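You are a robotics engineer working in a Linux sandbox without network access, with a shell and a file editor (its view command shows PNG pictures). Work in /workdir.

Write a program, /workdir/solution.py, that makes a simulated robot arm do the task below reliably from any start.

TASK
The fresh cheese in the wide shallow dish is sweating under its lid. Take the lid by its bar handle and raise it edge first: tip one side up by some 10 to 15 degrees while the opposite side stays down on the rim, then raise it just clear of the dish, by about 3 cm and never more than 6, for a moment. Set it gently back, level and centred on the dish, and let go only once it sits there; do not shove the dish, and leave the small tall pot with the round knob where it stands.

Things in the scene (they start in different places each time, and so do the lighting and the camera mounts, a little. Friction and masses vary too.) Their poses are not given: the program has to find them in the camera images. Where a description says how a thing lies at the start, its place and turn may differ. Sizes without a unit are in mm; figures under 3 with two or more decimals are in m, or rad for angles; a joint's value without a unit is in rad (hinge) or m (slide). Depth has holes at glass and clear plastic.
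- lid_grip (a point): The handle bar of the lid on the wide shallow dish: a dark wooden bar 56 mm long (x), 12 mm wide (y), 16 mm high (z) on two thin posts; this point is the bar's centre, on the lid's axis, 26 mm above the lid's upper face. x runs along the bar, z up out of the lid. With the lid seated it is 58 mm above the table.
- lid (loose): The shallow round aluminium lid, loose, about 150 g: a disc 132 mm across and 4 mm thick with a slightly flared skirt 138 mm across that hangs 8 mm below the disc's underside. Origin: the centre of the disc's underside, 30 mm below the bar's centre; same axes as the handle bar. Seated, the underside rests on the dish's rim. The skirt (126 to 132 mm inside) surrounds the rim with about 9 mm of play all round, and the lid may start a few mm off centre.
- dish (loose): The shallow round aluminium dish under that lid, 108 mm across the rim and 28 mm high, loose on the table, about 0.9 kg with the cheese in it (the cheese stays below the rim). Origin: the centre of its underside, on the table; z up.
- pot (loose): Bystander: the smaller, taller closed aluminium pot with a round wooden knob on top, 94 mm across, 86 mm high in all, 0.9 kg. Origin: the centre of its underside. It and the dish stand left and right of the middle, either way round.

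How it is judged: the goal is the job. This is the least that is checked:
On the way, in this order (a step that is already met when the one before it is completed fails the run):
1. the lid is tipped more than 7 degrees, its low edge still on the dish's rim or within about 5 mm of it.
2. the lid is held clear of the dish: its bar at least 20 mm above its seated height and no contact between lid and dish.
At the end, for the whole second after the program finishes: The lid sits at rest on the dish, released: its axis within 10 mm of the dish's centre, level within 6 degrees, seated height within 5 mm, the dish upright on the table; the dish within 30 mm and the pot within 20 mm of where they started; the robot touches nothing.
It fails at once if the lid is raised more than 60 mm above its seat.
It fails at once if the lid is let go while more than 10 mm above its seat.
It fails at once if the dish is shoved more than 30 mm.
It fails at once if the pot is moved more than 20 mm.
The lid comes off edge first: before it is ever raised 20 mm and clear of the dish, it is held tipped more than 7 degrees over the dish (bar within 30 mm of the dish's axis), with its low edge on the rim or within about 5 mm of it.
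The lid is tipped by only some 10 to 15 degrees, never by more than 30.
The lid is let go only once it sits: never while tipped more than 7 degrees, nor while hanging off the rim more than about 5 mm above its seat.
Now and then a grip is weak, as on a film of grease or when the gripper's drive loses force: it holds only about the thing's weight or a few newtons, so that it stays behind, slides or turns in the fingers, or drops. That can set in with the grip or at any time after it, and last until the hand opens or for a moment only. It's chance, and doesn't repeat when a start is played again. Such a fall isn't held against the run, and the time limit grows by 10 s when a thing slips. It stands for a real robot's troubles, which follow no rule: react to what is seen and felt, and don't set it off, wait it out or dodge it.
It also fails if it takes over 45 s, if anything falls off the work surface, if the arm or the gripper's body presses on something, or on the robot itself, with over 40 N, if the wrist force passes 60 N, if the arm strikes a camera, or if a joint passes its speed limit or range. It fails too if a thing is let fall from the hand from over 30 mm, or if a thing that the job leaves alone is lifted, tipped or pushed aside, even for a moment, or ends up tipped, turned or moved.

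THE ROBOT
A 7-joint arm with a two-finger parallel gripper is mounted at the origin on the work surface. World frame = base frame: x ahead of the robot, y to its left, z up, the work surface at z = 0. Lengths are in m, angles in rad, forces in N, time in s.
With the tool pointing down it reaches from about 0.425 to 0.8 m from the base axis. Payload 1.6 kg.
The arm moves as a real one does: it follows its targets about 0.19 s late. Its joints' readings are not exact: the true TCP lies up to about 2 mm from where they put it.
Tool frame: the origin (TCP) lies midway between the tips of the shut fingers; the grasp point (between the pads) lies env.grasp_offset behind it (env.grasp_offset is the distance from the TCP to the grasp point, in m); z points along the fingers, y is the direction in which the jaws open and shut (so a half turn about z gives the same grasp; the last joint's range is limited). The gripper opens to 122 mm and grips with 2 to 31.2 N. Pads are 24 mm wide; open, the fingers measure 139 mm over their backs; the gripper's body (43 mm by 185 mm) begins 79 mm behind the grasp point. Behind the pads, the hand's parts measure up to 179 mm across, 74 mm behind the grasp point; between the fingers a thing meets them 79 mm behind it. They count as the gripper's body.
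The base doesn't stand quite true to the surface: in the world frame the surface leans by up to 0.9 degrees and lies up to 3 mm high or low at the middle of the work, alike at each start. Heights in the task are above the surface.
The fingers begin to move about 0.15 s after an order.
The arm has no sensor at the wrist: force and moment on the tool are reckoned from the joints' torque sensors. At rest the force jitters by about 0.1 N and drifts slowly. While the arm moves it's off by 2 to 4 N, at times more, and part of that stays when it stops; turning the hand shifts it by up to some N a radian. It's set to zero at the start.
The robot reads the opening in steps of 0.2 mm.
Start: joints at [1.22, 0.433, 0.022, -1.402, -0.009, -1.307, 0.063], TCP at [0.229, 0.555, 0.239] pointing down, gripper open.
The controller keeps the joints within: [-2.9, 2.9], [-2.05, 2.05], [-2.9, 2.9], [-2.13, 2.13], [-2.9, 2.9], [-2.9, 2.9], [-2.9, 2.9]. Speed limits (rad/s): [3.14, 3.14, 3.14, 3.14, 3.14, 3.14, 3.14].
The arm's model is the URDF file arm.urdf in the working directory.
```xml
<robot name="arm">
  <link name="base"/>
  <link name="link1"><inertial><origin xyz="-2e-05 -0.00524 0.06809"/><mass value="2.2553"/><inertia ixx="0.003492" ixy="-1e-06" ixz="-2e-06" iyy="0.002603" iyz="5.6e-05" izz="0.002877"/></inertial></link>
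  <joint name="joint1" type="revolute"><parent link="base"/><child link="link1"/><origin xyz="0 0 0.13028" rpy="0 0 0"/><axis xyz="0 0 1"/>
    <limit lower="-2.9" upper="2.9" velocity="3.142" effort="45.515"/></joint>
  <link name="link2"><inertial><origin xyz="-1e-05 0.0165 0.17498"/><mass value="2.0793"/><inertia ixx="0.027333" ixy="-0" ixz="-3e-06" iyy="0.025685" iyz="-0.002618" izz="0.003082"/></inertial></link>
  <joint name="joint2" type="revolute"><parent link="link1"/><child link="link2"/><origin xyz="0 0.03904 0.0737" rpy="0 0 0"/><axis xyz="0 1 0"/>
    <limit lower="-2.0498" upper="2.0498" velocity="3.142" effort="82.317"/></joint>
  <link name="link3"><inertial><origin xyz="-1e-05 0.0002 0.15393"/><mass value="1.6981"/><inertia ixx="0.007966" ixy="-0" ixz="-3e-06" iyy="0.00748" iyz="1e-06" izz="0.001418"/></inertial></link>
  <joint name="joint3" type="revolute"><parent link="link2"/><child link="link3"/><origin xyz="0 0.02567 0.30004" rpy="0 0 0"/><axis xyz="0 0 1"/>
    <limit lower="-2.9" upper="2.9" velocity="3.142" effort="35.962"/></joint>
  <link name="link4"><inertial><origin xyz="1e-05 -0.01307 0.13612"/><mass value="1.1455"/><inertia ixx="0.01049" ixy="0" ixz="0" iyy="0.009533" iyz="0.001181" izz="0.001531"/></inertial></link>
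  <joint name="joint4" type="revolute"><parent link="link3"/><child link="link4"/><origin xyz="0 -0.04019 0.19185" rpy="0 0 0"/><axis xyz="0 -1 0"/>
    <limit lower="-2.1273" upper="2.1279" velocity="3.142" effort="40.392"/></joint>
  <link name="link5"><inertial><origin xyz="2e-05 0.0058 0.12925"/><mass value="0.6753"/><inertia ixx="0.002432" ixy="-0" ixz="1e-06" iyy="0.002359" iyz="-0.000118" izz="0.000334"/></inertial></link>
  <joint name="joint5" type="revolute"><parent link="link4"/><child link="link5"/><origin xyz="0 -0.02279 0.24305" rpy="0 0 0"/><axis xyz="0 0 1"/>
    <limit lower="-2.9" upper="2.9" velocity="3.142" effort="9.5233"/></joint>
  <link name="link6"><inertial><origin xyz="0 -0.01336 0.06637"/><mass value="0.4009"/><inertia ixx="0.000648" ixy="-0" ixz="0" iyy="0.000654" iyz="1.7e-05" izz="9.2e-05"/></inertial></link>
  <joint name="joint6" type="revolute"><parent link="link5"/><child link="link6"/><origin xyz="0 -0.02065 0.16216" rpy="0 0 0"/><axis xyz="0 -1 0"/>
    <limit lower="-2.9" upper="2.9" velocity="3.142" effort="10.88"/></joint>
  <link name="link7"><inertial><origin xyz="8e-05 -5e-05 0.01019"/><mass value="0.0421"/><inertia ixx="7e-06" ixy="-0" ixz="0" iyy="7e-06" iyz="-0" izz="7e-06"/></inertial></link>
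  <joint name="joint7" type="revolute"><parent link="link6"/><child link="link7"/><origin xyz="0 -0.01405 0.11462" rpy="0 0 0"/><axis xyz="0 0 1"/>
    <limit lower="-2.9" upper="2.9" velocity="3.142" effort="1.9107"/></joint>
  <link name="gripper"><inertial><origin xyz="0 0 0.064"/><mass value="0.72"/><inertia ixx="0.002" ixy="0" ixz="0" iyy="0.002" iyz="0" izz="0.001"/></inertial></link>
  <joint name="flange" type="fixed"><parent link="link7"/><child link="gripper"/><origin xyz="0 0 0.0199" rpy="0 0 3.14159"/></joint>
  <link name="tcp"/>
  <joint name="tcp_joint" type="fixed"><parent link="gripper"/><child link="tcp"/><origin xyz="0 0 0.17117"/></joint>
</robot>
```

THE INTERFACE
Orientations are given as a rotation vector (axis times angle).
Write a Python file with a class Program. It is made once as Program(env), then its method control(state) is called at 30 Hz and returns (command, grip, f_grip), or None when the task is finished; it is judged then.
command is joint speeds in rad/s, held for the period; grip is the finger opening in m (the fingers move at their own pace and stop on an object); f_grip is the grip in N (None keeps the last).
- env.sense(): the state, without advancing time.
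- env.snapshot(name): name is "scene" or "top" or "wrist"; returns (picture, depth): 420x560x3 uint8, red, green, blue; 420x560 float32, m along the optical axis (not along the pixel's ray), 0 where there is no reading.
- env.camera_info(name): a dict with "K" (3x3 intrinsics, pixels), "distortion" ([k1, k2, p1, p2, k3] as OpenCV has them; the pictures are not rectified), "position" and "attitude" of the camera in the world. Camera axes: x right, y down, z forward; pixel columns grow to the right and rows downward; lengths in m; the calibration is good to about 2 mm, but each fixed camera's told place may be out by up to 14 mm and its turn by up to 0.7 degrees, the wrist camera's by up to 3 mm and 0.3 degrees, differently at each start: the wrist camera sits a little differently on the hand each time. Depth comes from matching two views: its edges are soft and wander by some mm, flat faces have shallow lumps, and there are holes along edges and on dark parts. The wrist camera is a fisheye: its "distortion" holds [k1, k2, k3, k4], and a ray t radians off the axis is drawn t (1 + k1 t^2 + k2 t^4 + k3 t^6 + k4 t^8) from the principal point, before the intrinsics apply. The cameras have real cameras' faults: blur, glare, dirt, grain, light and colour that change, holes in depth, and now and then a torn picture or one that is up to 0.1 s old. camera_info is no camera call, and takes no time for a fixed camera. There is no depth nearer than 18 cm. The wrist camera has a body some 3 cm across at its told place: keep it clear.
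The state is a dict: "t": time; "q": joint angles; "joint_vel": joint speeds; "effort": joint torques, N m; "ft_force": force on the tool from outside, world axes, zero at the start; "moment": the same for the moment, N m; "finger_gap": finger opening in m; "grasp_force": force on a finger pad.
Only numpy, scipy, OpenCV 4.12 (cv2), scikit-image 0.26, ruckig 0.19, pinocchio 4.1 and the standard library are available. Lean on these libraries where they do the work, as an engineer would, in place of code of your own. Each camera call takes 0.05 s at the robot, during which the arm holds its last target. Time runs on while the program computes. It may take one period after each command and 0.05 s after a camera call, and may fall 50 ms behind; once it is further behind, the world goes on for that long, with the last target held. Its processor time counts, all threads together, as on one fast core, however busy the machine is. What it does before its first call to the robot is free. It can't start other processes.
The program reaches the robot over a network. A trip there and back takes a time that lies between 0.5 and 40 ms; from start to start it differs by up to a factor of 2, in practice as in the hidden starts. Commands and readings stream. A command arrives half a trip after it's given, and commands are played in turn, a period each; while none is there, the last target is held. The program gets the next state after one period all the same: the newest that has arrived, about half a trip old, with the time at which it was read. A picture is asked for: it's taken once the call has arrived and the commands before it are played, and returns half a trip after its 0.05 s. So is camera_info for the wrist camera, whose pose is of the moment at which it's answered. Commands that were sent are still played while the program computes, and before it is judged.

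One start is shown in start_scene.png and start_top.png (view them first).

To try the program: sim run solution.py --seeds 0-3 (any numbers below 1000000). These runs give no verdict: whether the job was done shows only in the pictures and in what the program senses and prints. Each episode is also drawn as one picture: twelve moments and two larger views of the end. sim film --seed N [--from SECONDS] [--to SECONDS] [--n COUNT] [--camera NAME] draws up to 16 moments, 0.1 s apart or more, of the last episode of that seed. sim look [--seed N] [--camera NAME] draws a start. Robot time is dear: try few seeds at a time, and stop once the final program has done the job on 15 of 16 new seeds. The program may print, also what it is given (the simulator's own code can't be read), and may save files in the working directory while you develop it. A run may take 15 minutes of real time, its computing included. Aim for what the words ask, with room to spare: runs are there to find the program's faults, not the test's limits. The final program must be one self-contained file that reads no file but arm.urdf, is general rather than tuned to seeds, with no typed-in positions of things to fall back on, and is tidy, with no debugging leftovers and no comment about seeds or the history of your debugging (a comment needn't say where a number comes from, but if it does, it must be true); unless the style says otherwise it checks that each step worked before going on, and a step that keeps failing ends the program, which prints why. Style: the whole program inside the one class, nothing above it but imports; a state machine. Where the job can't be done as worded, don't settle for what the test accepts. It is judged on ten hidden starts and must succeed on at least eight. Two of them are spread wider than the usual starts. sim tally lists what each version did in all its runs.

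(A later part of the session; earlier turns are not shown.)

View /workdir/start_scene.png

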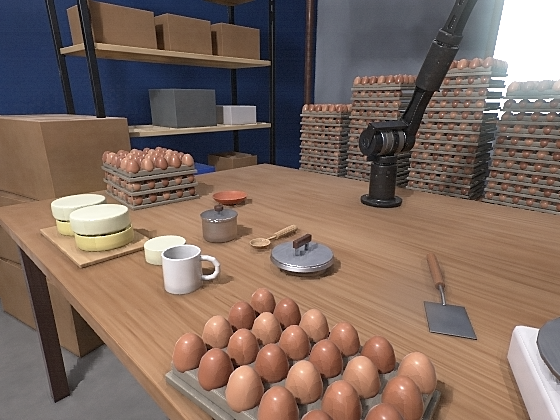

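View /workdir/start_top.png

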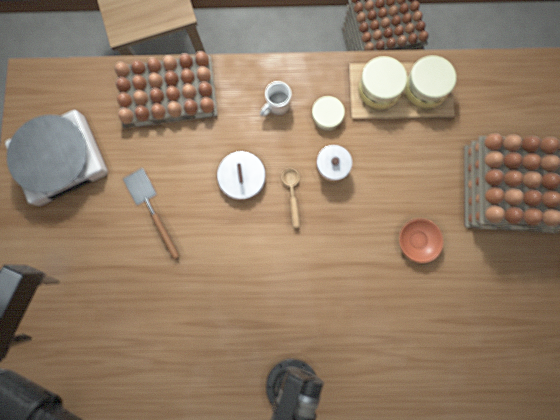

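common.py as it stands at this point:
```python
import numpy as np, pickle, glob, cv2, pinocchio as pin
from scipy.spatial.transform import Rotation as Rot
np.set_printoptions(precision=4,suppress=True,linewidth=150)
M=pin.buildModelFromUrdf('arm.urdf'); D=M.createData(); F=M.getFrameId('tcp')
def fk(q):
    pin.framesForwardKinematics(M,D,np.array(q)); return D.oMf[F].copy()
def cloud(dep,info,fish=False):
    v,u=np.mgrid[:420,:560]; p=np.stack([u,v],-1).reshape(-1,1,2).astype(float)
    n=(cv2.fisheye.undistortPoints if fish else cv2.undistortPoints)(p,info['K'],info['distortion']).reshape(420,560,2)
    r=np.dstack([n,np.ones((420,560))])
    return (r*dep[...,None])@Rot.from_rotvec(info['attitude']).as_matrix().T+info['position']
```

```bash
cd /workdir; cat > a3.py <<'E'
from common import *
import sys
log,shots=pickle.load(open(sys.argv[1],'rb'))
print([(s['tag'],round(s['st']['t'],2)) for s in shots])
for k,l in enumerate(log):
    if l['t']>float(sys.argv[2]) and k%5==0:
        T=fk(l['q']);R=fk(l['qref']); Rl=fk(log[k-6]['qref'])
        print('%.2f'%l['t'],R.translation*1e3//.1*.1,(T.translation-Rl.translation)*1e3//.1*.1,np.degrees(pin.log3(T.rotation@Rl.rotation.T)).round(2),l['ft_force'].round(1),l['moment'].round(2),'%.1f %.1f'%(l['finger_gap']*1e3,l['grasp_force']))
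E
python a3.py data/p1_0.192.pkl 8.5;python a3.py data/p1_-0.139.pkl 11
cat > a4.py <<'E'
from common import *
rows=[]
for f in sorted(glob.glob('data/p1*')):
    log,shots=pickle.load(open(f,'rb'))
    c=fk([s for s in shots if s['tag']=='grip'][0]['st']['q']).translation
    r=[];r2=[]
    for s in shots:
        if s['cam']=='scene' or s['tag']=='obl1':
            i=s['info'];R=Rot.from_rotvec(i['attitude']).as_matrix();p=R.T@(c-i['position'])
            uv=(cv2.fisheye.projectPoints if s['cam']=='wrist' else cv2.projectPoints)(p.reshape(1,1,3),np.zeros(3),np.zeros(3),i['K'],i['distortion'])[0].ravel()
            P=cloud(s['dep'],i,s['cam']=='wrist')
            h=cv2.applyColorMap(np.clip((P[...,2]+.02)/.1*255,0,255).astype('u1'),cv2.COLORMAP_TURBO); h[s['dep']==0]=0
            for a,l in((s['im'][...,::-1].copy(),r),(h,r2)):
                l.append(cv2.resize(cv2.getRectSubPix(a,(90,90),tuple(uv.round())),None,fx=4,fy=4,interpolation=cv2.INTER_NEAREST))
    rows+=[np.hstack(r),np.hstack(r2)]
cv2.imwrite('m.png',np.vstack(rows))
E
python a4.py
```

View /workdir/m.png

```text
[('top', 0.05), ('scene', 0.16), ('obl1', 2.81), ('obl2', 6.47), ('hover', 9.32), ('low', 11.14), ('around', 12.99), ('grip', 14.25), ('grip', 14.3), ('tip', 16.55), ('tip', 16.61), ('up', 18.56), ('up', 18.62), ('down', 22.07), ('end', 24.62)]
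8.60 [569.9 193.9 119.9] [ 0.3 -3.8 -0.9] [-0.12  0.07 -0.16] [  6.8 -12.2   0.1] [-2.12 -1.11 -0.66] 50.0 0.0
8.77 [569.9 193.9 119.9] [ 0.9 -2.5 -0.6] [-0.08 -0.   -0.25] [  6.7 -12.1   0. ] [-2.1  -1.1  -0.63] 50.0 0.0
8.93 [569.9 193.9 119.9] [ 0.9 -1.3 -0.4] [-0.04 -0.04 -0.19] [  6.3 -11.9   0.4] [-2.06 -1.05 -0.64] 50.0 0.0
9.10 [569.9 193.9 119.9] [ 0.7 -0.4 -0.3] [-0.03 -0.05 -0.11] [  5.6 -12.7   0.3] [-2.22 -0.9  -0.63] 50.0 0.0
9.27 [569.9 193.9 119.9] [ 0.4  0.  -0.3] [-0.03 -0.03 -0.07] [  5.9 -12.5   1.2] [-2.15 -0.98 -0.63] 50.0 0.0
9.55 [569.2 193.8 118. ] [ 0.2  0.1 -0.3] [-0.04  0.   -0.04] [  6.3 -12.5   0.7] [-2.17 -1.03 -0.64] 50.0 0.0
9.72 [566.8 193.4 111.1] [1.5 0.7 0.8] [ 0.03 -0.17  0.04] [  6.4 -13.1   0.4] [-2.29 -1.03 -0.65] 50.0 0.0
9.88 [563.1 192.8 101. ] [2.1 1.1 2.1] [ 0.15 -0.39  0.06] [  6.4 -12.5   1.5] [-2.11 -1.1  -0.65] 50.0 0.0
10.05 [559.8 192.2  91.7] [0.1 0.9 2.3] [ 0.14 -0.06  0.11] [  6.1 -10.3   1. ] [-1.75 -1.02 -0.57] 50.0 0.0
10.22 [558.1 191.9  86.9] [-0.1  0.9  1.9] [0.09 0.01 0.13] [  6.6 -12.7   0.1] [-2.2  -1.09 -0.66] 50.0 0.0
10.38 [557.8 191.8  86.2] [-0.1  0.8  1.4] [0.06 0.04 0.13] [  6.2 -11.7   1.1] [-2.   -1.08 -0.61] 50.0 0.0
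10.55 [557.8 191.8  86.2] [-0.2  0.6  0.5] [0.05 0.01 0.09] [  6.3 -10.9   0.9] [-1.9  -1.06 -0.59] 50.0 0.0
10.72 [557.8 191.8  86.2] [-0.3  0.5 -0.2] [0.04 0.01 0.06] [  6.8 -11.4   1.7] [-1.92 -1.17 -0.62] 50.0 0.0
10.88 [557.8 191.8  86.2] [-0.3  0.4 -0.5] [0.03 0.01 0.05] [  6.5 -11.1   1.9] [-1.9  -1.14 -0.62] 50.0 0.0
11.05 [557.8 191.8  86.2] [-0.4  0.4 -0.6] [0.03 0.02 0.05] [  6.6 -11.1   1.5] [-1.89 -1.13 -0.62] 50.0 0.0
11.28 [557.8 191.8  84.8] [-0.4  0.4 -0.6] [0.03 0.02 0.05] [  6.3 -11.3   1.3] [-1.9  -1.07 -0.59] 50.0 0.0
11.44 [557.8 191.8  77.8] [-0.2  0.4 -0.5] [-0.01  0.02  0.05] [  6.3 -11.5   1. ] [-1.96 -1.07 -0.63] 50.0 0.0
11.61 [557.8 191.8  66.2] [0.2 0.  0.2] [-0.07 -0.08 -0.04] [  6.1 -11.1   1.6] [-1.89 -1.05 -0.6 ] 50.0 0.0
11.78 [557.8 191.8  54.6] [ 0.1 -0.3  0.9] [-0.1  -0.07 -0.03] [  6.9 -11.5   0.7] [-1.98 -1.11 -0.62] 50.0 0.0
11.94 [557.8 191.8  47.6] [ 0.  -0.3  1.2] [-0.08 -0.01 -0.04] [  7.4 -11.4   0.8] [-1.98 -1.25 -0.64] 50.0 0.0
12.11 [557.8 191.8  46.2] [ 0.  -0.7  1.4] [-0.06  0.   -0.07] [  6.8 -11.4   1.6] [-1.94 -1.18 -0.61] 50.0 0.0
12.28 [557.8 191.8  46.2] [ 0.3 -0.8  0.8] [-0.04 -0.02 -0.08] [  5.6 -10.9   0.7] [-1.87 -0.92 -0.57] 50.0 0.0
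12.44 [557.8 191.8  46.2] [ 0.2 -0.5  0. ] [-0.01 -0.03 -0.06] [  5.8 -10.8   0.9] [-1.88 -1.   -0.57] 50.0 0.0
12.61 [557.8 191.8  46.2] [ 0.1 -0.3 -0.3] [-0.   -0.02 -0.03] [  6.6 -11.    1.1] [-1.87 -1.11 -0.61] 50.0 0.0
12.78 [557.8 191.8  46.2] [ 0.1 -0.2 -0.4] [ 0.   -0.01 -0.02] [  6.6 -10.8   1. ] [-1.85 -1.13 -0.6 ] 50.0 0.0
12.94 [557.8 191.8  46.2] [ 0.  -0.2 -0.4] [ 0.   -0.01 -0.02] [  6.7 -10.9   1.1] [-1.86 -1.13 -0.6 ] 50.0 0.0
13.16 [557.8 191.8  46.2] [ 0.  -0.2 -0.4] [ 0.   -0.01 -0.02] [  6.8 -10.9   1.1] [-1.87 -1.14 -0.6 ] 49.3 0.0
13.32 [557.8 191.8  46.2] [-0.2 -0.2 -0.4] [-0.    0.03 -0.02] [  6.3 -11.5   1. ] [-1.95 -1.06 -0.59] 22.4 0.0
13.49 [557.8 191.8  46.2] [ 0.3 -0.2 -0.4] [ 0.01 -0.05  0.35] [  4.8 -10.7   0.6] [-1.81 -0.81 -0.54] 12.0 25.0
13.66 [557.8 191.8  46.2] [ 0.2 -0.2 -0.4] [ 0.01 -0.04  0.21] [  5.5 -11.1   0.7] [-1.88 -0.92 -0.57] 12.0 25.0
13.82 [557.8 191.8  46.2] [ 0.1 -0.1 -0.4] [ 0.   -0.02 -0.01] [  6.1 -10.9   0.7] [-1.85 -1.05 -0.57] 12.0 25.0
13.99 [557.8 191.8  46.2] [-0.1 -0.2 -0.4] [-0.02  0.03 -0.18] [  5.7 -10.5   1. ] [-1.75 -1.01 -0.55] 12.0 25.0
14.16 [557.8 191.8  46.2] [-0.5 -0.3 -0.3] [-0.06  0.1  -0.31] [  6.1 -10.9   0.7] [-1.85 -1.05 -0.57] 12.0 25.0
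14.43 [557.8 191.8  46.4] [-0.9  0.1 -0.3] [-0.07  0.12 -0.32] [  6.2 -12.3   0.7] [-2.06 -1.08 -0.62] 12.0 25.0
14.60 [557.7 191.6  47.2] [-0.7  0.3 -0.4] [-0.11  0.13  0.06] [  6.  -12.7   0.7] [-2.16 -1.02 -0.63] 12.0 25.0
14.77 [557.4 191.1  48.8] [-0.7  1.4 -0.9] [-0.14  0.14  0.56] [  6.8 -11.6   0.4] [-2.1  -1.09 -0.63] 12.0 25.0
14.93 [556.9 190.4  51. ] [-1.6  1.8 -0.8] [-0.06  0.23  0.6 ] [  7.5 -11.4  -1.6] [-2.03 -1.16 -0.72] 12.0 25.0
15.10 [556.3 189.5  53.4] [-1.1  1.   0. ] [-0.07  0.18  0.4 ] [  6.  -11.2  -0.5] [-1.95 -0.95 -0.72] 12.0 25.0
15.27 [555.7 188.6  55.6] [-0.3  0.3  0.7] [-0.11  0.12  0.25] [  6.2 -11.7  -1.1] [-2.05 -0.91 -0.85] 12.0 25.0
15.43 [555.3 187.9  57.1] [0.  0.  0.9] [-0.15  0.09  0.18] [  6.5 -12.1  -1.9] [-2.15 -0.91 -0.97] 12.0 25.0
15.60 [555.1 187.5  57.8] [0.2 0.  0.9] [-0.17  0.07  0.15] [  7.  -12.1  -1.3] [-2.09 -0.96 -1.06] 12.0 25.0
15.77 [555.  187.4  57.9] [0.2 0.2 0.9] [-0.14  0.03  0.15] [  8.  -10.8  -1.5] [-1.9  -1.09 -1.07] 12.0 25.0
15.93 [555.  187.4  57.9] [0.1 0.4 0.8] [-0.03 -0.03  0.17] [  7.  -10.   -1.4] [-1.81 -0.9  -0.99] 12.0 25.0
16.10 [555.  187.4  57.9] [0.  0.5 0.6] [ 0.04 -0.06  0.13] [  7.  -10.1  -1.2] [-1.78 -0.9  -1.01] 12.0 25.0
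16.27 [555.  187.4  57.9] [0.  0.2 0.4] [ 0.05 -0.07  0.09] [  6.7 -10.5  -0.8] [-1.8  -0.92 -1.  ] 12.0 25.0
16.43 [555.  187.4  57.9] [0.  0.1 0.4] [ 0.05 -0.07  0.07] [  6.3 -10.6  -0.8] [-1.82 -0.85 -0.98] 12.0 25.0
16.71 [555.1 187.5  58.1] [0.  0.1 0.4] [ 0.06 -0.05 -0.03] [  6.4 -10.3  -1. ] [-1.82 -0.85 -0.97] 12.0 25.0
16.88 [555.3 187.9  59.8] [-0.5 -0.4  0.2] [ 0.04  0.05 -0.14] [  7.4 -11.1  -0.4] [-1.9  -1.03 -1.07] 12.0 25.0
17.04 [555.9 188.8  63.4] [-1.8 -1.1  1.6] [ 0.13  0.11 -0.2 ] [  6.3 -11.2   0.6] [-1.85 -0.96 -0.98] 12.0 25.0
17.21 [556.6 189.9  68. ] [-0.5 -0.5  1.5] [ 0.21 -0.04 -0.12] [  6.  -11.5  -1.4] [-2.01 -0.82 -0.92] 12.0 25.0
17.38 [557.2 190.9  72.4] [-0.8  1.3  0.5] [ 0.42 -0.1   0.03] [  6.4 -12.8  -1.3] [-2.23 -0.97 -0.91] 12.0 25.0
17.54 [557.7 191.6  75.2] [-0.8  1.7  0.1] [ 0.55 -0.19  0.06] [  5.9 -12.5  -2.5] [-2.26 -0.84 -0.75] 12.0 25.0
17.71 [557.8 191.8  76.2] [-0.6  1.6 -0.2] [ 0.51 -0.21  0.07] [  5.8 -10.9  -1.6] [-1.91 -0.93 -0.63] 12.0 25.0
17.88 [557.8 191.8  76.2] [-0.3  0.5 -0.4] [ 0.28 -0.13 -0.01] [  5.7 -10.6  -2. ] [-1.89 -0.89 -0.57] 12.0 25.0
18.04 [557.8 191.8  76.2] [-0.1 -0.3 -0.2] [ 0.01  0.   -0.06] [  7.3 -11.1  -0.7] [-1.91 -1.21 -0.61] 12.0 25.0
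18.21 [557.8 191.8  76.2] [ 0.  -0.5 -0.2] [-0.09  0.05 -0.05] [  6.7 -11.   -1.1] [-1.91 -1.12 -0.61] 12.0 25.0
18.38 [557.8 191.8  76.2] [ 0.  -0.3 -0.1] [-0.09  0.05 -0.03] [  6.8 -11.5  -1.1] [-2.02 -1.13 -0.64] 12.0 25.0
18.65 [557.8 191.8  76.2] [ 0.  -0.3 -0.1] [-0.09  0.05 -0.03] [  7.  -11.5  -1. ] [-2.01 -1.16 -0.64] 12.0 25.0
18.82 [557.8 191.8  74.8] [ 0.3 -0.3 -0.1] [-0.09  0.   -0.02] [  6.9 -11.5  -1.1] [-2.01 -1.13 -0.64] 12.0 25.0
18.98 [557.8 191.8  70.6] [1.1 0.1 0.8] [-0.02 -0.16  0.04] [  7.1 -12.5  -1.3] [-2.16 -1.17 -0.69] 12.0 25.0
19.15 [557.8 191.8  64.1] [2.5 0.6 2.4] [ 0.04 -0.39  0.06] [  7.5 -11.8  -0.8] [-2.03 -1.2  -0.66] 12.0 25.0
19.32 [557.8 191.8  57.3] [0.7 0.8 1.5] [ 0.01 -0.18  0.09] [  5.7 -11.9  -1. ] [-2.07 -0.93 -0.63] 12.0 25.0
19.48 [557.8 191.8  52. ] [-0.1  0.8  0.9] [ 0.02 -0.06  0.1 ] [  6.9 -11.3  -0.1] [-1.93 -1.19 -0.62] 12.0 25.0
19.65 [557.8 191.8  49.5] [-0.2  0.4  0.7] [ 0.03 -0.01  0.05] [  6.8 -10.5   0.9] [-1.75 -1.2  -0.61] 12.0 25.0
19.82 [557.8 191.8  49.2] [-0.2  0.1  0.5] [0.03 0.   0.02] [  6.4 -11.9   0.1] [-2.02 -1.09 -0.62] 12.0 25.0
19.98 [557.8 191.8  49.1] [-0.1  0.   0. ] [ 0.03 -0.    0.01] [  6.4 -11.5   0.3] [-1.96 -1.14 -0.63] 12.0 25.0
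20.15 [557.8 191.8  48.8] [-0.1  0.  -0.3] [ 0.02 -0.    0.  ] [  6.6 -10.9   0.3] [-1.84 -1.13 -0.59] 12.0 25.0
20.32 [557.8 191.8  48.1] [-0.1  0.  -0.3] [ 0.01 -0.    0.  ] [  6.6 -11.3   0.1] [-1.92 -1.11 -0.62] 12.0 25.0
20.48 [557.8 191.8  47.3] [-0.1  0.  -0.3] [ 0.  0. -0.] [  7.4 -11.7  -0.4] [-2.   -1.25 -0.66] 12.0 25.0
20.65 [557.8 191.8  46.3] [-0.2  0.1 -0.2] [-0.    0.01  0.01] [  7.7 -11.6  -0.7] [-2.01 -1.3  -0.66] 12.0 25.0
20.82 [557.8 191.8  45.5] [-0.1  0.2 -0.1] [0.   0.01 0.02] [  6.9 -11.5   0.1] [-1.96 -1.18 -0.63] 12.0 25.0
20.98 [557.8 191.8  45. ] [ 0.1 -0.2  0.2] [ 0.   -0.01  0.  ] [  6.2 -11.5   0.3] [-1.93 -1.05 -0.6 ] 12.0 25.0
21.15 [557.8 191.8  44.8] [ 0.3 -0.2  0.7] [ 0.01 -0.04 -0.  ] [  5.9 -11.5   2.3] [-1.95 -0.97 -0.59] 12.0 25.0
21.32 [557.8 191.8  44.7] [ 0.5 -0.3  0.9] [ 0.01 -0.08 -0.01] [  5.  -11.    4.2] [-1.87 -0.86 -0.57] 12.0 25.0
21.48 [557.8 191.8  44.7] [ 0.7 -0.4  0.3] [-0.02 -0.11 -0.01] [  6.1 -11.1   4.2] [-1.87 -1.02 -0.56] 12.0 25.0
21.65 [557.8 191.8  44.7] [ 0.5 -0.3 -0.4] [-0.02 -0.08 -0.01] [  6.9 -11.4   3.4] [-1.98 -1.15 -0.59] 12.0 25.0
21.82 [557.8 191.8  44.7] [ 0.4 -0.2 -0.7] [-0.01 -0.08 -0.02] [  7.3 -11.2   3.5] [-1.95 -1.22 -0.57] 12.0 25.0
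21.98 [557.8 191.8  44.7] [ 0.3 -0.2 -0.8] [ 0.01 -0.07 -0.02] [  7.  -11.3   3.7] [-1.94 -1.18 -0.59] 12.0 25.0
22.20 [557.8 191.8  44.7] [ 0.  -0.1 -0.8] [ 0.03  0.   -0.08] [  7.8 -11.    2.6] [-1.89 -1.3  -0.58] 12.0 25.0
22.37 [557.8 191.8  44.7] [-4.1  1.1 -1.5] [0.04 0.67 0.03] [  6.7 -10.4   1.2] [-1.86 -1.14 -0.58] 33.1 0.0
22.53 [557.8 191.8  44.7] [-1.6  0.5 -1.7] [ 0.06  0.23 -0.04] [  6.7 -11.4   0.4] [-1.99 -1.1  -0.62] 49.3 0.0
22.70 [557.8 191.8  44.7] [-2.5 -0.1 -1.7] [-0.06  0.4   0.02] [  7.  -12.3  -0.8] [-2.15 -1.12 -0.64] 50.0 0.0
22.87 [557.8 191.8  44.8] [-2.   0.2 -1.7] [-0.05  0.29  0.07] [  6.8 -10.5   0.1] [-1.86 -1.11 -0.57] 50.0 0.0
23.03 [557.8 191.8  49.1] [ 0.1 -0.9 -0.3] [-0.12  0.04 -0.  ] [  6.3 -13.1   0.8] [-2.25 -1.05 -0.66] 50.0 0.0
23.20 [557.8 191.8  64.4] [ 1.1 -0.6  0.1] [-0.16 -0.09  0.13] [  4.8 -11.   -0.2] [-1.91 -0.78 -0.55] 50.0 0.0
23.37 [557.8 191.8  87. ] [ 1.9 -0.3  1.5] [-0.07 -0.27  0.08] [  6.  -11.6  -0.2] [-2.01 -0.96 -0.61] 50.0 0.0
23.53 [557.8 191.8 107.7] [ 2.6 -0.1  1.7] [ 0.03 -0.44  0.04] [  7.  -11.7  -0.1] [-2.03 -1.14 -0.66] 50.0 0.0
23.70 [557.8 191.8 118.5] [ 2.8 -0.1  1.2] [ 0.08 -0.53  0.02] [  6.1 -11.7   0.8] [-2.03 -1.   -0.63] 50.0 0.0
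23.87 [557.8 191.8 119.9] [ 2.6 -0.2  1.1] [ 0.08 -0.53  0.01] [  6.1 -12.1  -0. ] [-2.14 -0.99 -0.67] 50.0 0.0
24.03 [557.8 191.8 119.9] [ 2.1 -0.3  1.9] [ 0.05 -0.43  0.01] [  7.1 -11.5  -1.2] [-2.03 -1.1  -0.65] 50.0 0.0
24.20 [557.8 191.8 119.9] [ 1.4 -0.4  2.1] [ 0.01 -0.29 -0.01] [  7.4 -12.   -0.8] [-2.11 -1.18 -0.68] 50.0 0.0
24.37 [557.8 191.8 119.9] [ 1.1 -0.4  2.1] [-0.   -0.22 -0.02] [  7.8 -12.3  -0.4] [-2.17 -1.29 -0.7 ] 50.0 0.0
24.53 [557.8 191.8 119.9] [ 1.  -0.4  2.1] [-0.   -0.21 -0.02] [  7.4 -12.3  -0.3] [-2.13 -1.17 -0.67] 50.0 0.0
[('top', 0.05), ('scene', 0.16), ('obl1', 2.81), ('obl2', 6.47), ('hover', 9.32), ('low', 11.13), ('around', 12.98), ('grip', 14.24), ('grip', 14.29), ('tip', 16.54), ('tip', 16.6), ('up', 18.55), ('up', 18.6), ('down', 22.06), ('end', 24.62)]
11.04 [ 416.5 -138.6   84.3] [ 0.  -0.2 -0.3] [ 0.01 -0.01  0.03] [-8.1  6.3  1.4] [ 0.12  0.17 -0.56] 50.0 0.0
11.27 [ 416.5 -138.6   82.9] [ 0.  -0.2 -0.3] [ 0.01 -0.01  0.03] [-8.1  6.3  1.3] [ 0.13  0.18 -0.56] 50.0 0.0
11.43 [ 416.5 -138.6   75.9] [-0.1 -0.3 -0.4] [-0.03 -0.   -0.02] [-8.6  5.6  1.4] [ 0.13  0.2  -0.6 ] 50.0 0.0
11.60 [ 416.5 -138.6   64.3] [ 0.1  0.3 -0.4] [-0.01 -0.   -0.01] [-9.   6.2  1. ] [ 0.17  0.22 -0.64] 50.0 0.0
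11.77 [ 416.5 -138.6   52.7] [0.  0.3 0.3] [-0.01  0.01  0.01] [-9.   6.6  0.1] [ 0.25  0.23 -0.63] 50.0 0.0
11.93 [ 416.5 -138.6   45.7] [-0.1  0.2  0.9] [-0.01  0.04 -0.  ] [-8.9  5.3  1.5] [ 0.08  0.21 -0.66] 50.0 0.0
12.10 [ 416.5 -138.6   44.3] [-0.2  0.   1.2] [-0.    0.04 -0.02] [-9.   5.2  1.6] [ 0.08  0.2  -0.66] 50.0 0.0
12.27 [ 416.5 -138.6   44.3] [-0.1  0.   0.6] [-0.01  0.01 -0.02] [-9.2  5.9  1.6] [ 0.09  0.21 -0.64] 50.0 0.0
12.43 [ 416.5 -138.6   44.3] [ 0.   0.  -0.1] [-0.01 -0.01 -0.01] [-9.6  5.4  2.4] [ 0.03  0.21 -0.71] 50.0 0.0
12.60 [ 416.5 -138.6   44.3] [ 0.   0.  -0.4] [-0.   -0.01  0.  ] [-9.6  5.8  2.7] [ 0.01  0.22 -0.7 ] 50.0 0.0
12.77 [ 416.5 -138.6   44.3] [ 0.   0.  -0.4] [-0.   -0.01  0.  ] [-9.8  6.   2.8] [ 0.01  0.21 -0.69] 50.0 0.0
12.93 [ 416.5 -138.6   44.3] [ 0.   0.  -0.4] [-0.   -0.01  0.  ] [-9.7  6.1  2.7] [ 0.01  0.21 -0.69] 50.0 0.0
13.15 [ 416.5 -138.6   44.3] [ 0.   0.  -0.4] [-0. -0.  0.] [-9.7  5.7  2.8] [-0.01  0.18 -0.69] 49.3 0.0
13.32 [ 416.5 -138.6   44.3] [-0.2  0.2 -0.4] [0.03 0.03 0.  ] [-9.8  6.1  2.9] [-0.01  0.19 -0.69] 22.4 0.0
13.48 [ 416.5 -138.6   44.3] [-0.3  0.1 -0.3] [ 0.03  0.05 -0.2 ] [-8.8  6.2  2.4] [ 0.03  0.22 -0.63] 12.0 25.0
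13.65 [ 416.5 -138.6   44.3] [-0.3  0.1 -0.3] [ 0.02  0.06 -0.18] [-8.8  6.   2.2] [ 0.04  0.27 -0.64] 12.0 25.0
13.82 [ 416.5 -138.6   44.3] [-0.4  0.2 -0.4] [ 0.03  0.07 -0.03] [-8.5  6.5  1.8] [ 0.12  0.26 -0.62] 12.0 25.0
13.98 [ 416.5 -138.6   44.3] [-0.5  0.2 -0.4] [0.03 0.08 0.1 ] [-9.   6.8  1.5] [ 0.16  0.29 -0.64] 12.0 25.0
14.15 [ 416.5 -138.6   44.3] [-0.5  0.1 -0.4] [0.03 0.08 0.14] [-9.   6.8  1.5] [ 0.15  0.31 -0.65] 12.0 25.0
14.43 [ 416.4 -138.6   44.4] [-0.5  0.1 -0.4] [0.02 0.08 0.14] [-9.1  6.8  1.5] [ 0.17  0.29 -0.64] 12.0 25.0
14.59 [ 416.2 -138.7   45.2] [-0.1 -0.1 -0.4] [-0.07  0.08  0.23] [-9.2  7.3  1.7] [ 0.18  0.37 -0.62] 12.0 25.0
14.76 [ 415.7 -139.    46.9] [ 2.5 -2.1  1. ] [-0.32 -0.29  0.11] [-9.   6.3 -1.1] [ 0.2   0.2  -0.66] 12.0 25.0
14.93 [ 414.9 -139.5   49.1] [ 0.9 -1.8  1.2] [-0.19 -0.16 -0.  ] [-10.4   7.2  -0.7] [ 0.21  0.31 -0.72] 12.0 25.0
15.09 [ 414.  -140.    51.5] [ 0.8 -1.3  1.1] [-0.16 -0.1   0.  ] [-9.2  4.6 -1.2] [ 0.15  0.33 -0.66] 12.0 25.0
15.26 [ 413.1 -140.5   53.7] [ 0.6 -1.3  1. ] [-0.18 -0.02 -0.01] [-8.8  6.  -3.5] [ 0.36  0.41 -0.59] 12.0 25.0
15.43 [ 412.4 -140.9   55.2] [ 0.4 -1.6  1.1] [-0.23  0.04 -0.04] [-9.   5.6 -1.9] [ 0.18  0.42 -0.61] 12.0 25.0
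15.59 [ 412.  -141.2   55.9] [ 0.5 -1.5  1.1] [-0.24  0.04 -0.05] [-10.1   5.   -3.3] [ 0.28  0.5  -0.7 ] 12.0 25.0
15.76 [ 411.9 -141.2   56. ] [-0.1 -1.7  0.9] [-0.34  0.13  0.19] [-10.2   6.5  -2.8] [ 0.28  0.53 -0.65] 12.0 25.0
15.93 [ 411.9 -141.2   56. ] [ 0.1 -1.6  0.8] [-0.26 -0.    0.19] [-11.3   6.3  -3.1] [ 0.28  0.56 -0.75] 12.0 25.0
16.09 [ 411.9 -141.2   56. ] [ 0.5 -0.4  0.6] [-0.06 -0.12  0.06] [-11.2   4.4  -1.9] [ 0.13  0.54 -0.77] 12.0 25.0
16.26 [ 411.9 -141.2   56. ] [0.6 0.2 0.4] [ 0.03 -0.15 -0.03] [-11.2   4.6  -1.9] [ 0.13  0.54 -0.77] 12.0 25.0
16.43 [ 411.9 -141.2   56. ] [0.5 0.1 0.3] [ 0.05 -0.15 -0.06] [-11.    4.4  -1.9] [ 0.13  0.53 -0.77] 12.0 25.0
16.70 [ 412.  -141.2   56.2] [0.5 0.1 0.3] [ 0.06 -0.14 -0.13] [-11.4   4.7  -1.5] [ 0.11  0.54 -0.78] 12.0 25.0
16.87 [ 412.4 -140.9   57.9] [-0.5  0.   0.1] [ 0.09  0.02 -0.19] [-10.4   5.4  -1.9] [ 0.15  0.5  -0.68] 12.0 25.0
17.03 [ 413.3 -140.4   61.5] [-2.9  0.   0.1] [ 0.24  0.12 -0.37] [-9.8  5.  -1.5] [ 0.12  0.47 -0.65] 12.0 25.0
17.20 [ 414.4 -139.8   66.1] [-2.5 -1.9  0.2] [ 0.27 -0.05 -0.56] [-10.3   6.8  -2.4] [ 0.23  0.47 -0.68] 12.0 25.0
17.37 [ 415.5 -139.1   70.5] [-0.9  0.5 -0.3] [ 0.7  -0.45 -0.78] [-8.4  5.6 -2.6] [ 0.24  0.36 -0.59] 12.0 25.0
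17.53 [ 416.2 -138.7   73.3] [ 0.2  3.9 -0.8] [ 0.8  -0.58 -0.25] [-9.6  5.4 -1.7] [ 0.2   0.33 -0.67] 12.0 25.0
17.70 [ 416.4 -138.6   74.3] [ 0.1  3.3 -0.9] [ 0.66 -0.53 -0.12] [-9.7  6.6 -2.3] [ 0.29  0.32 -0.68] 12.0 25.0
17.87 [ 416.5 -138.6   74.3] [ 0.   1.6 -0.6] [ 0.36 -0.31 -0.11] [-8.7  7.2 -0.4] [ 0.17  0.19 -0.58] 12.0 25.0
18.03 [ 416.5 -138.6   74.3] [-0.3  0.3 -0.3] [ 0.1  -0.02 -0.11] [-9.9  7.  -1. ] [ 0.21  0.26 -0.67] 12.0 25.0
18.20 [ 416.5 -138.6   74.3] [-0.2 -0.4 -0.1] [-0.05  0.09 -0.07] [-9.2  5.8 -0.4] [ 0.13  0.22 -0.66] 12.0 25.0
18.37 [ 416.5 -138.6   74.3] [-0.2 -0.5  0. ] [-0.09  0.11 -0.02] [-9.3  5.5 -0.3] [ 0.11  0.24 -0.7 ] 12.0 25.0
18.63 [ 416.5 -138.6   74.3] [-0.2 -0.5  0. ] [-0.09  0.11 -0.02] [-9.3  5.6 -0.4] [ 0.1   0.21 -0.67] 12.0 25.0
18.80 [ 416.5 -138.6   72.9] [ 0.  -0.6  0. ] [-0.11  0.08  0.02] [-9.   5.6 -0.8] [ 0.15  0.23 -0.64] 12.0 25.0
18.97 [ 416.5 -138.6   68.6] [ 1.1 -0.8  0.9] [-0.14 -0.12  0.07] [-9.   4.6 -0.5] [ 0.12  0.22 -0.67] 12.0 25.0
19.13 [ 416.5 -138.6   62.2] [ 2.8 -1.   2. ] [-0.19 -0.38  0.11] [-9.4  4.9 -0.1] [ 0.08  0.21 -0.72] 12.0 25.0
19.30 [ 416.5 -138.6   55.4] [1.1 0.1 1.1] [-0.04 -0.15  0.1 ] [-8.3  5.9 -1.2] [ 0.19  0.2  -0.57] 12.0 25.0
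19.47 [ 416.5 -138.6   50.1] [0.4 0.2 0.8] [ 0.01 -0.06  0.05] [-8.9  4.7 -0.6] [ 0.12  0.22 -0.67] 12.0 25.0
19.63 [ 416.5 -138.6   47.6] [0.  0.1 0.7] [ 0.02 -0.03  0.02] [-9.5  6.1 -0.6] [ 0.15  0.22 -0.69] 12.0 25.0
19.80 [ 416.5 -138.6   47.3] [-0.1  0.1  0.5] [ 0.03 -0.02  0.01] [-9.7  5.  -0.8] [ 0.15  0.23 -0.71] 12.0 25.0
19.97 [ 416.5 -138.6   47.2] [0.  0.1 0. ] [ 0.02 -0.02  0.01] [-9.5  5.  -0.8] [ 0.13  0.23 -0.7 ] 12.0 25.0
20.13 [ 416.5 -138.6   46.9] [ 0.   0.1 -0.3] [ 0.02 -0.02  0.01] [-9.7  5.  -1. ] [ 0.16  0.25 -0.71] 12.0 25.0
20.30 [ 416.5 -138.6   46.2] [ 0.   0.1 -0.3] [ 0.01 -0.01  0.01] [-9.8  4.9 -1.4] [ 0.17  0.25 -0.73] 12.0 25.0
20.47 [ 416.5 -138.6   45.3] [-0.1  0.  -0.2] [0.   0.   0.01] [-9.3  4.9 -1.4] [ 0.19  0.26 -0.67] 12.0 25.0
20.63 [ 416.5 -138.6   44.4] [-0.1  0.  -0.1] [0.   0.01 0.  ] [-9.   4.2 -0.6] [ 0.09  0.22 -0.66] 12.0 25.0
20.80 [ 416.5 -138.6   43.6] [-0.1  0.   0. ] [-0.    0.01 -0.  ] [-9.4  3.9  0.3] [-0.    0.23 -0.71] 12.0 25.0
20.97 [ 416.5 -138.6   43.1] [ 0.  -0.1  0.2] [ 0.    0.   -0.05] [-9.4  4.6  1.4] [ 0.11  0.32 -0.71] 12.0 25.0
21.13 [ 416.5 -138.6   42.8] [ 0.1 -0.3  0.7] [ 0.01 -0.03 -0.15] [-9.8  5.1  4.9] [ 0.19  0.46 -0.73] 12.0 25.0
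21.30 [ 416.5 -138.6   42.8] [ 0.2 -0.4  1. ] [ 0.01 -0.05 -0.09] [-9.6  5.6  7.6] [ 0.28  0.54 -0.67] 12.0 25.0
21.47 [ 416.5 -138.6   42.8] [ 0.3 -0.5  1. ] [-0.   -0.07 -0.04] [-9.9  5.8  9.2] [ 0.28  0.59 -0.67] 12.0 25.0
21.63 [ 416.5 -138.6   42.8] [ 0.3 -0.5  1. ] [-0.   -0.07 -0.03] [-10.1   6.   11. ] [ 0.32  0.64 -0.67] 12.0 25.0
21.80 [ 416.5 -138.6   42.8] [ 0.5 -0.6  1. ] [-0.02 -0.08  0.02] [-10.5   6.2  12.3] [ 0.37  0.68 -0.68] 12.0 25.0
21.97 [ 416.5 -138.6   42.8] [ 0.5 -0.6  1. ] [-0.03 -0.09  0.02] [-10.7   6.4  13.9] [ 0.39  0.69 -0.69] 12.0 25.0
22.19 [ 416.5 -138.6   42.8] [ 0.5 -0.6  1. ] [-0.04 -0.08  0.03] [-10.7   6.6  15.4] [ 0.42  0.71 -0.71] 12.0 25.0
22.36 [ 416.5 -138.6   42.8] [-0.8  1.2 -2.4] [0.06 0.11 0.19] [-9.   6.5  1.4] [ 0.2   0.21 -0.63] 33.1 0.0
22.52 [ 416.5 -138.6   42.8] [-1.6  1.6 -2.9] [0.12 0.28 0.16] [-9.2  5.5  2. ] [ 0.07  0.2  -0.65] 49.3 0.0
22.69 [ 416.5 -138.6   42.8] [-2.   2.  -2.8] [0.18 0.35 0.05] [-9.1  6.4  1.5] [ 0.14  0.22 -0.63] 50.0 0.0
22.86 [ 416.5 -138.6   42.8] [-2.2  1.8 -2.8] [0.15 0.41 0.03] [-8.2  6.3  1.9] [ 0.09  0.18 -0.59] 50.0 0.0
23.02 [ 416.5 -138.6   47.3] [-1.6  0.4 -1.9] [ 0.03  0.33 -0.03] [-9.7  7.2  1.7] [ 0.13  0.21 -0.67] 50.0 0.0
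23.19 [ 416.5 -138.6   63. ] [-0.6 -1.9  0.8] [-0.09  0.1  -0.22] [-8.7  7.1  0.4] [ 0.19  0.21 -0.6 ] 50.0 0.0
23.36 [ 416.5 -138.6   86.2] [ 0.5 -2.   1.7] [-0.09 -0.12 -0.19] [-9.3  5.6  0.2] [ 0.2   0.24 -0.68] 50.0 0.0
23.52 [ 416.5 -138.6  107.4] [ 1.2 -1.5  1.1] [-0.07 -0.28 -0.11] [-8.9  6.6 -0.5] [ 0.3   0.24 -0.62] 50.0 0.0
23.69 [ 416.5 -138.6  118.5] [ 1.5 -1.3  0.2] [-0.07 -0.36 -0.08] [-7.8  5.4 -0.3] [ 0.27  0.23 -0.55] 50.0 0.0
23.86 [ 416.5 -138.6  119.9] [ 1.3 -1.3  0.1] [-0.07 -0.36 -0.08] [-8.7  5.4  0.4] [ 0.21  0.23 -0.62] 50.0 0.0
24.02 [ 416.5 -138.6  119.9] [ 1.  -1.1  1.2] [-0.07 -0.27 -0.08] [-9.2  6.6 -0.2] [ 0.27  0.26 -0.64] 50.0 0.0
24.19 [ 416.5 -138.6  119.9] [ 0.6 -0.9  1.6] [-0.06 -0.18 -0.07] [-9.5  6.1  0.1] [ 0.24  0.24 -0.69] 50.0 0.0
24.36 [ 416.5 -138.6  119.9] [ 0.5 -0.9  1.6] [-0.05 -0.15 -0.06] [-9.6  6.1  0.1] [ 0.22  0.26 -0.7 ] 50.0 0.0
24.52 [ 416.5 -138.6  119.9] [ 0.5 -0.8  1.6] [-0.05 -0.15 -0.06] [-9.5  6.3  0. ] [ 0.23  0.24 -0.69] 50.0 0.0
```

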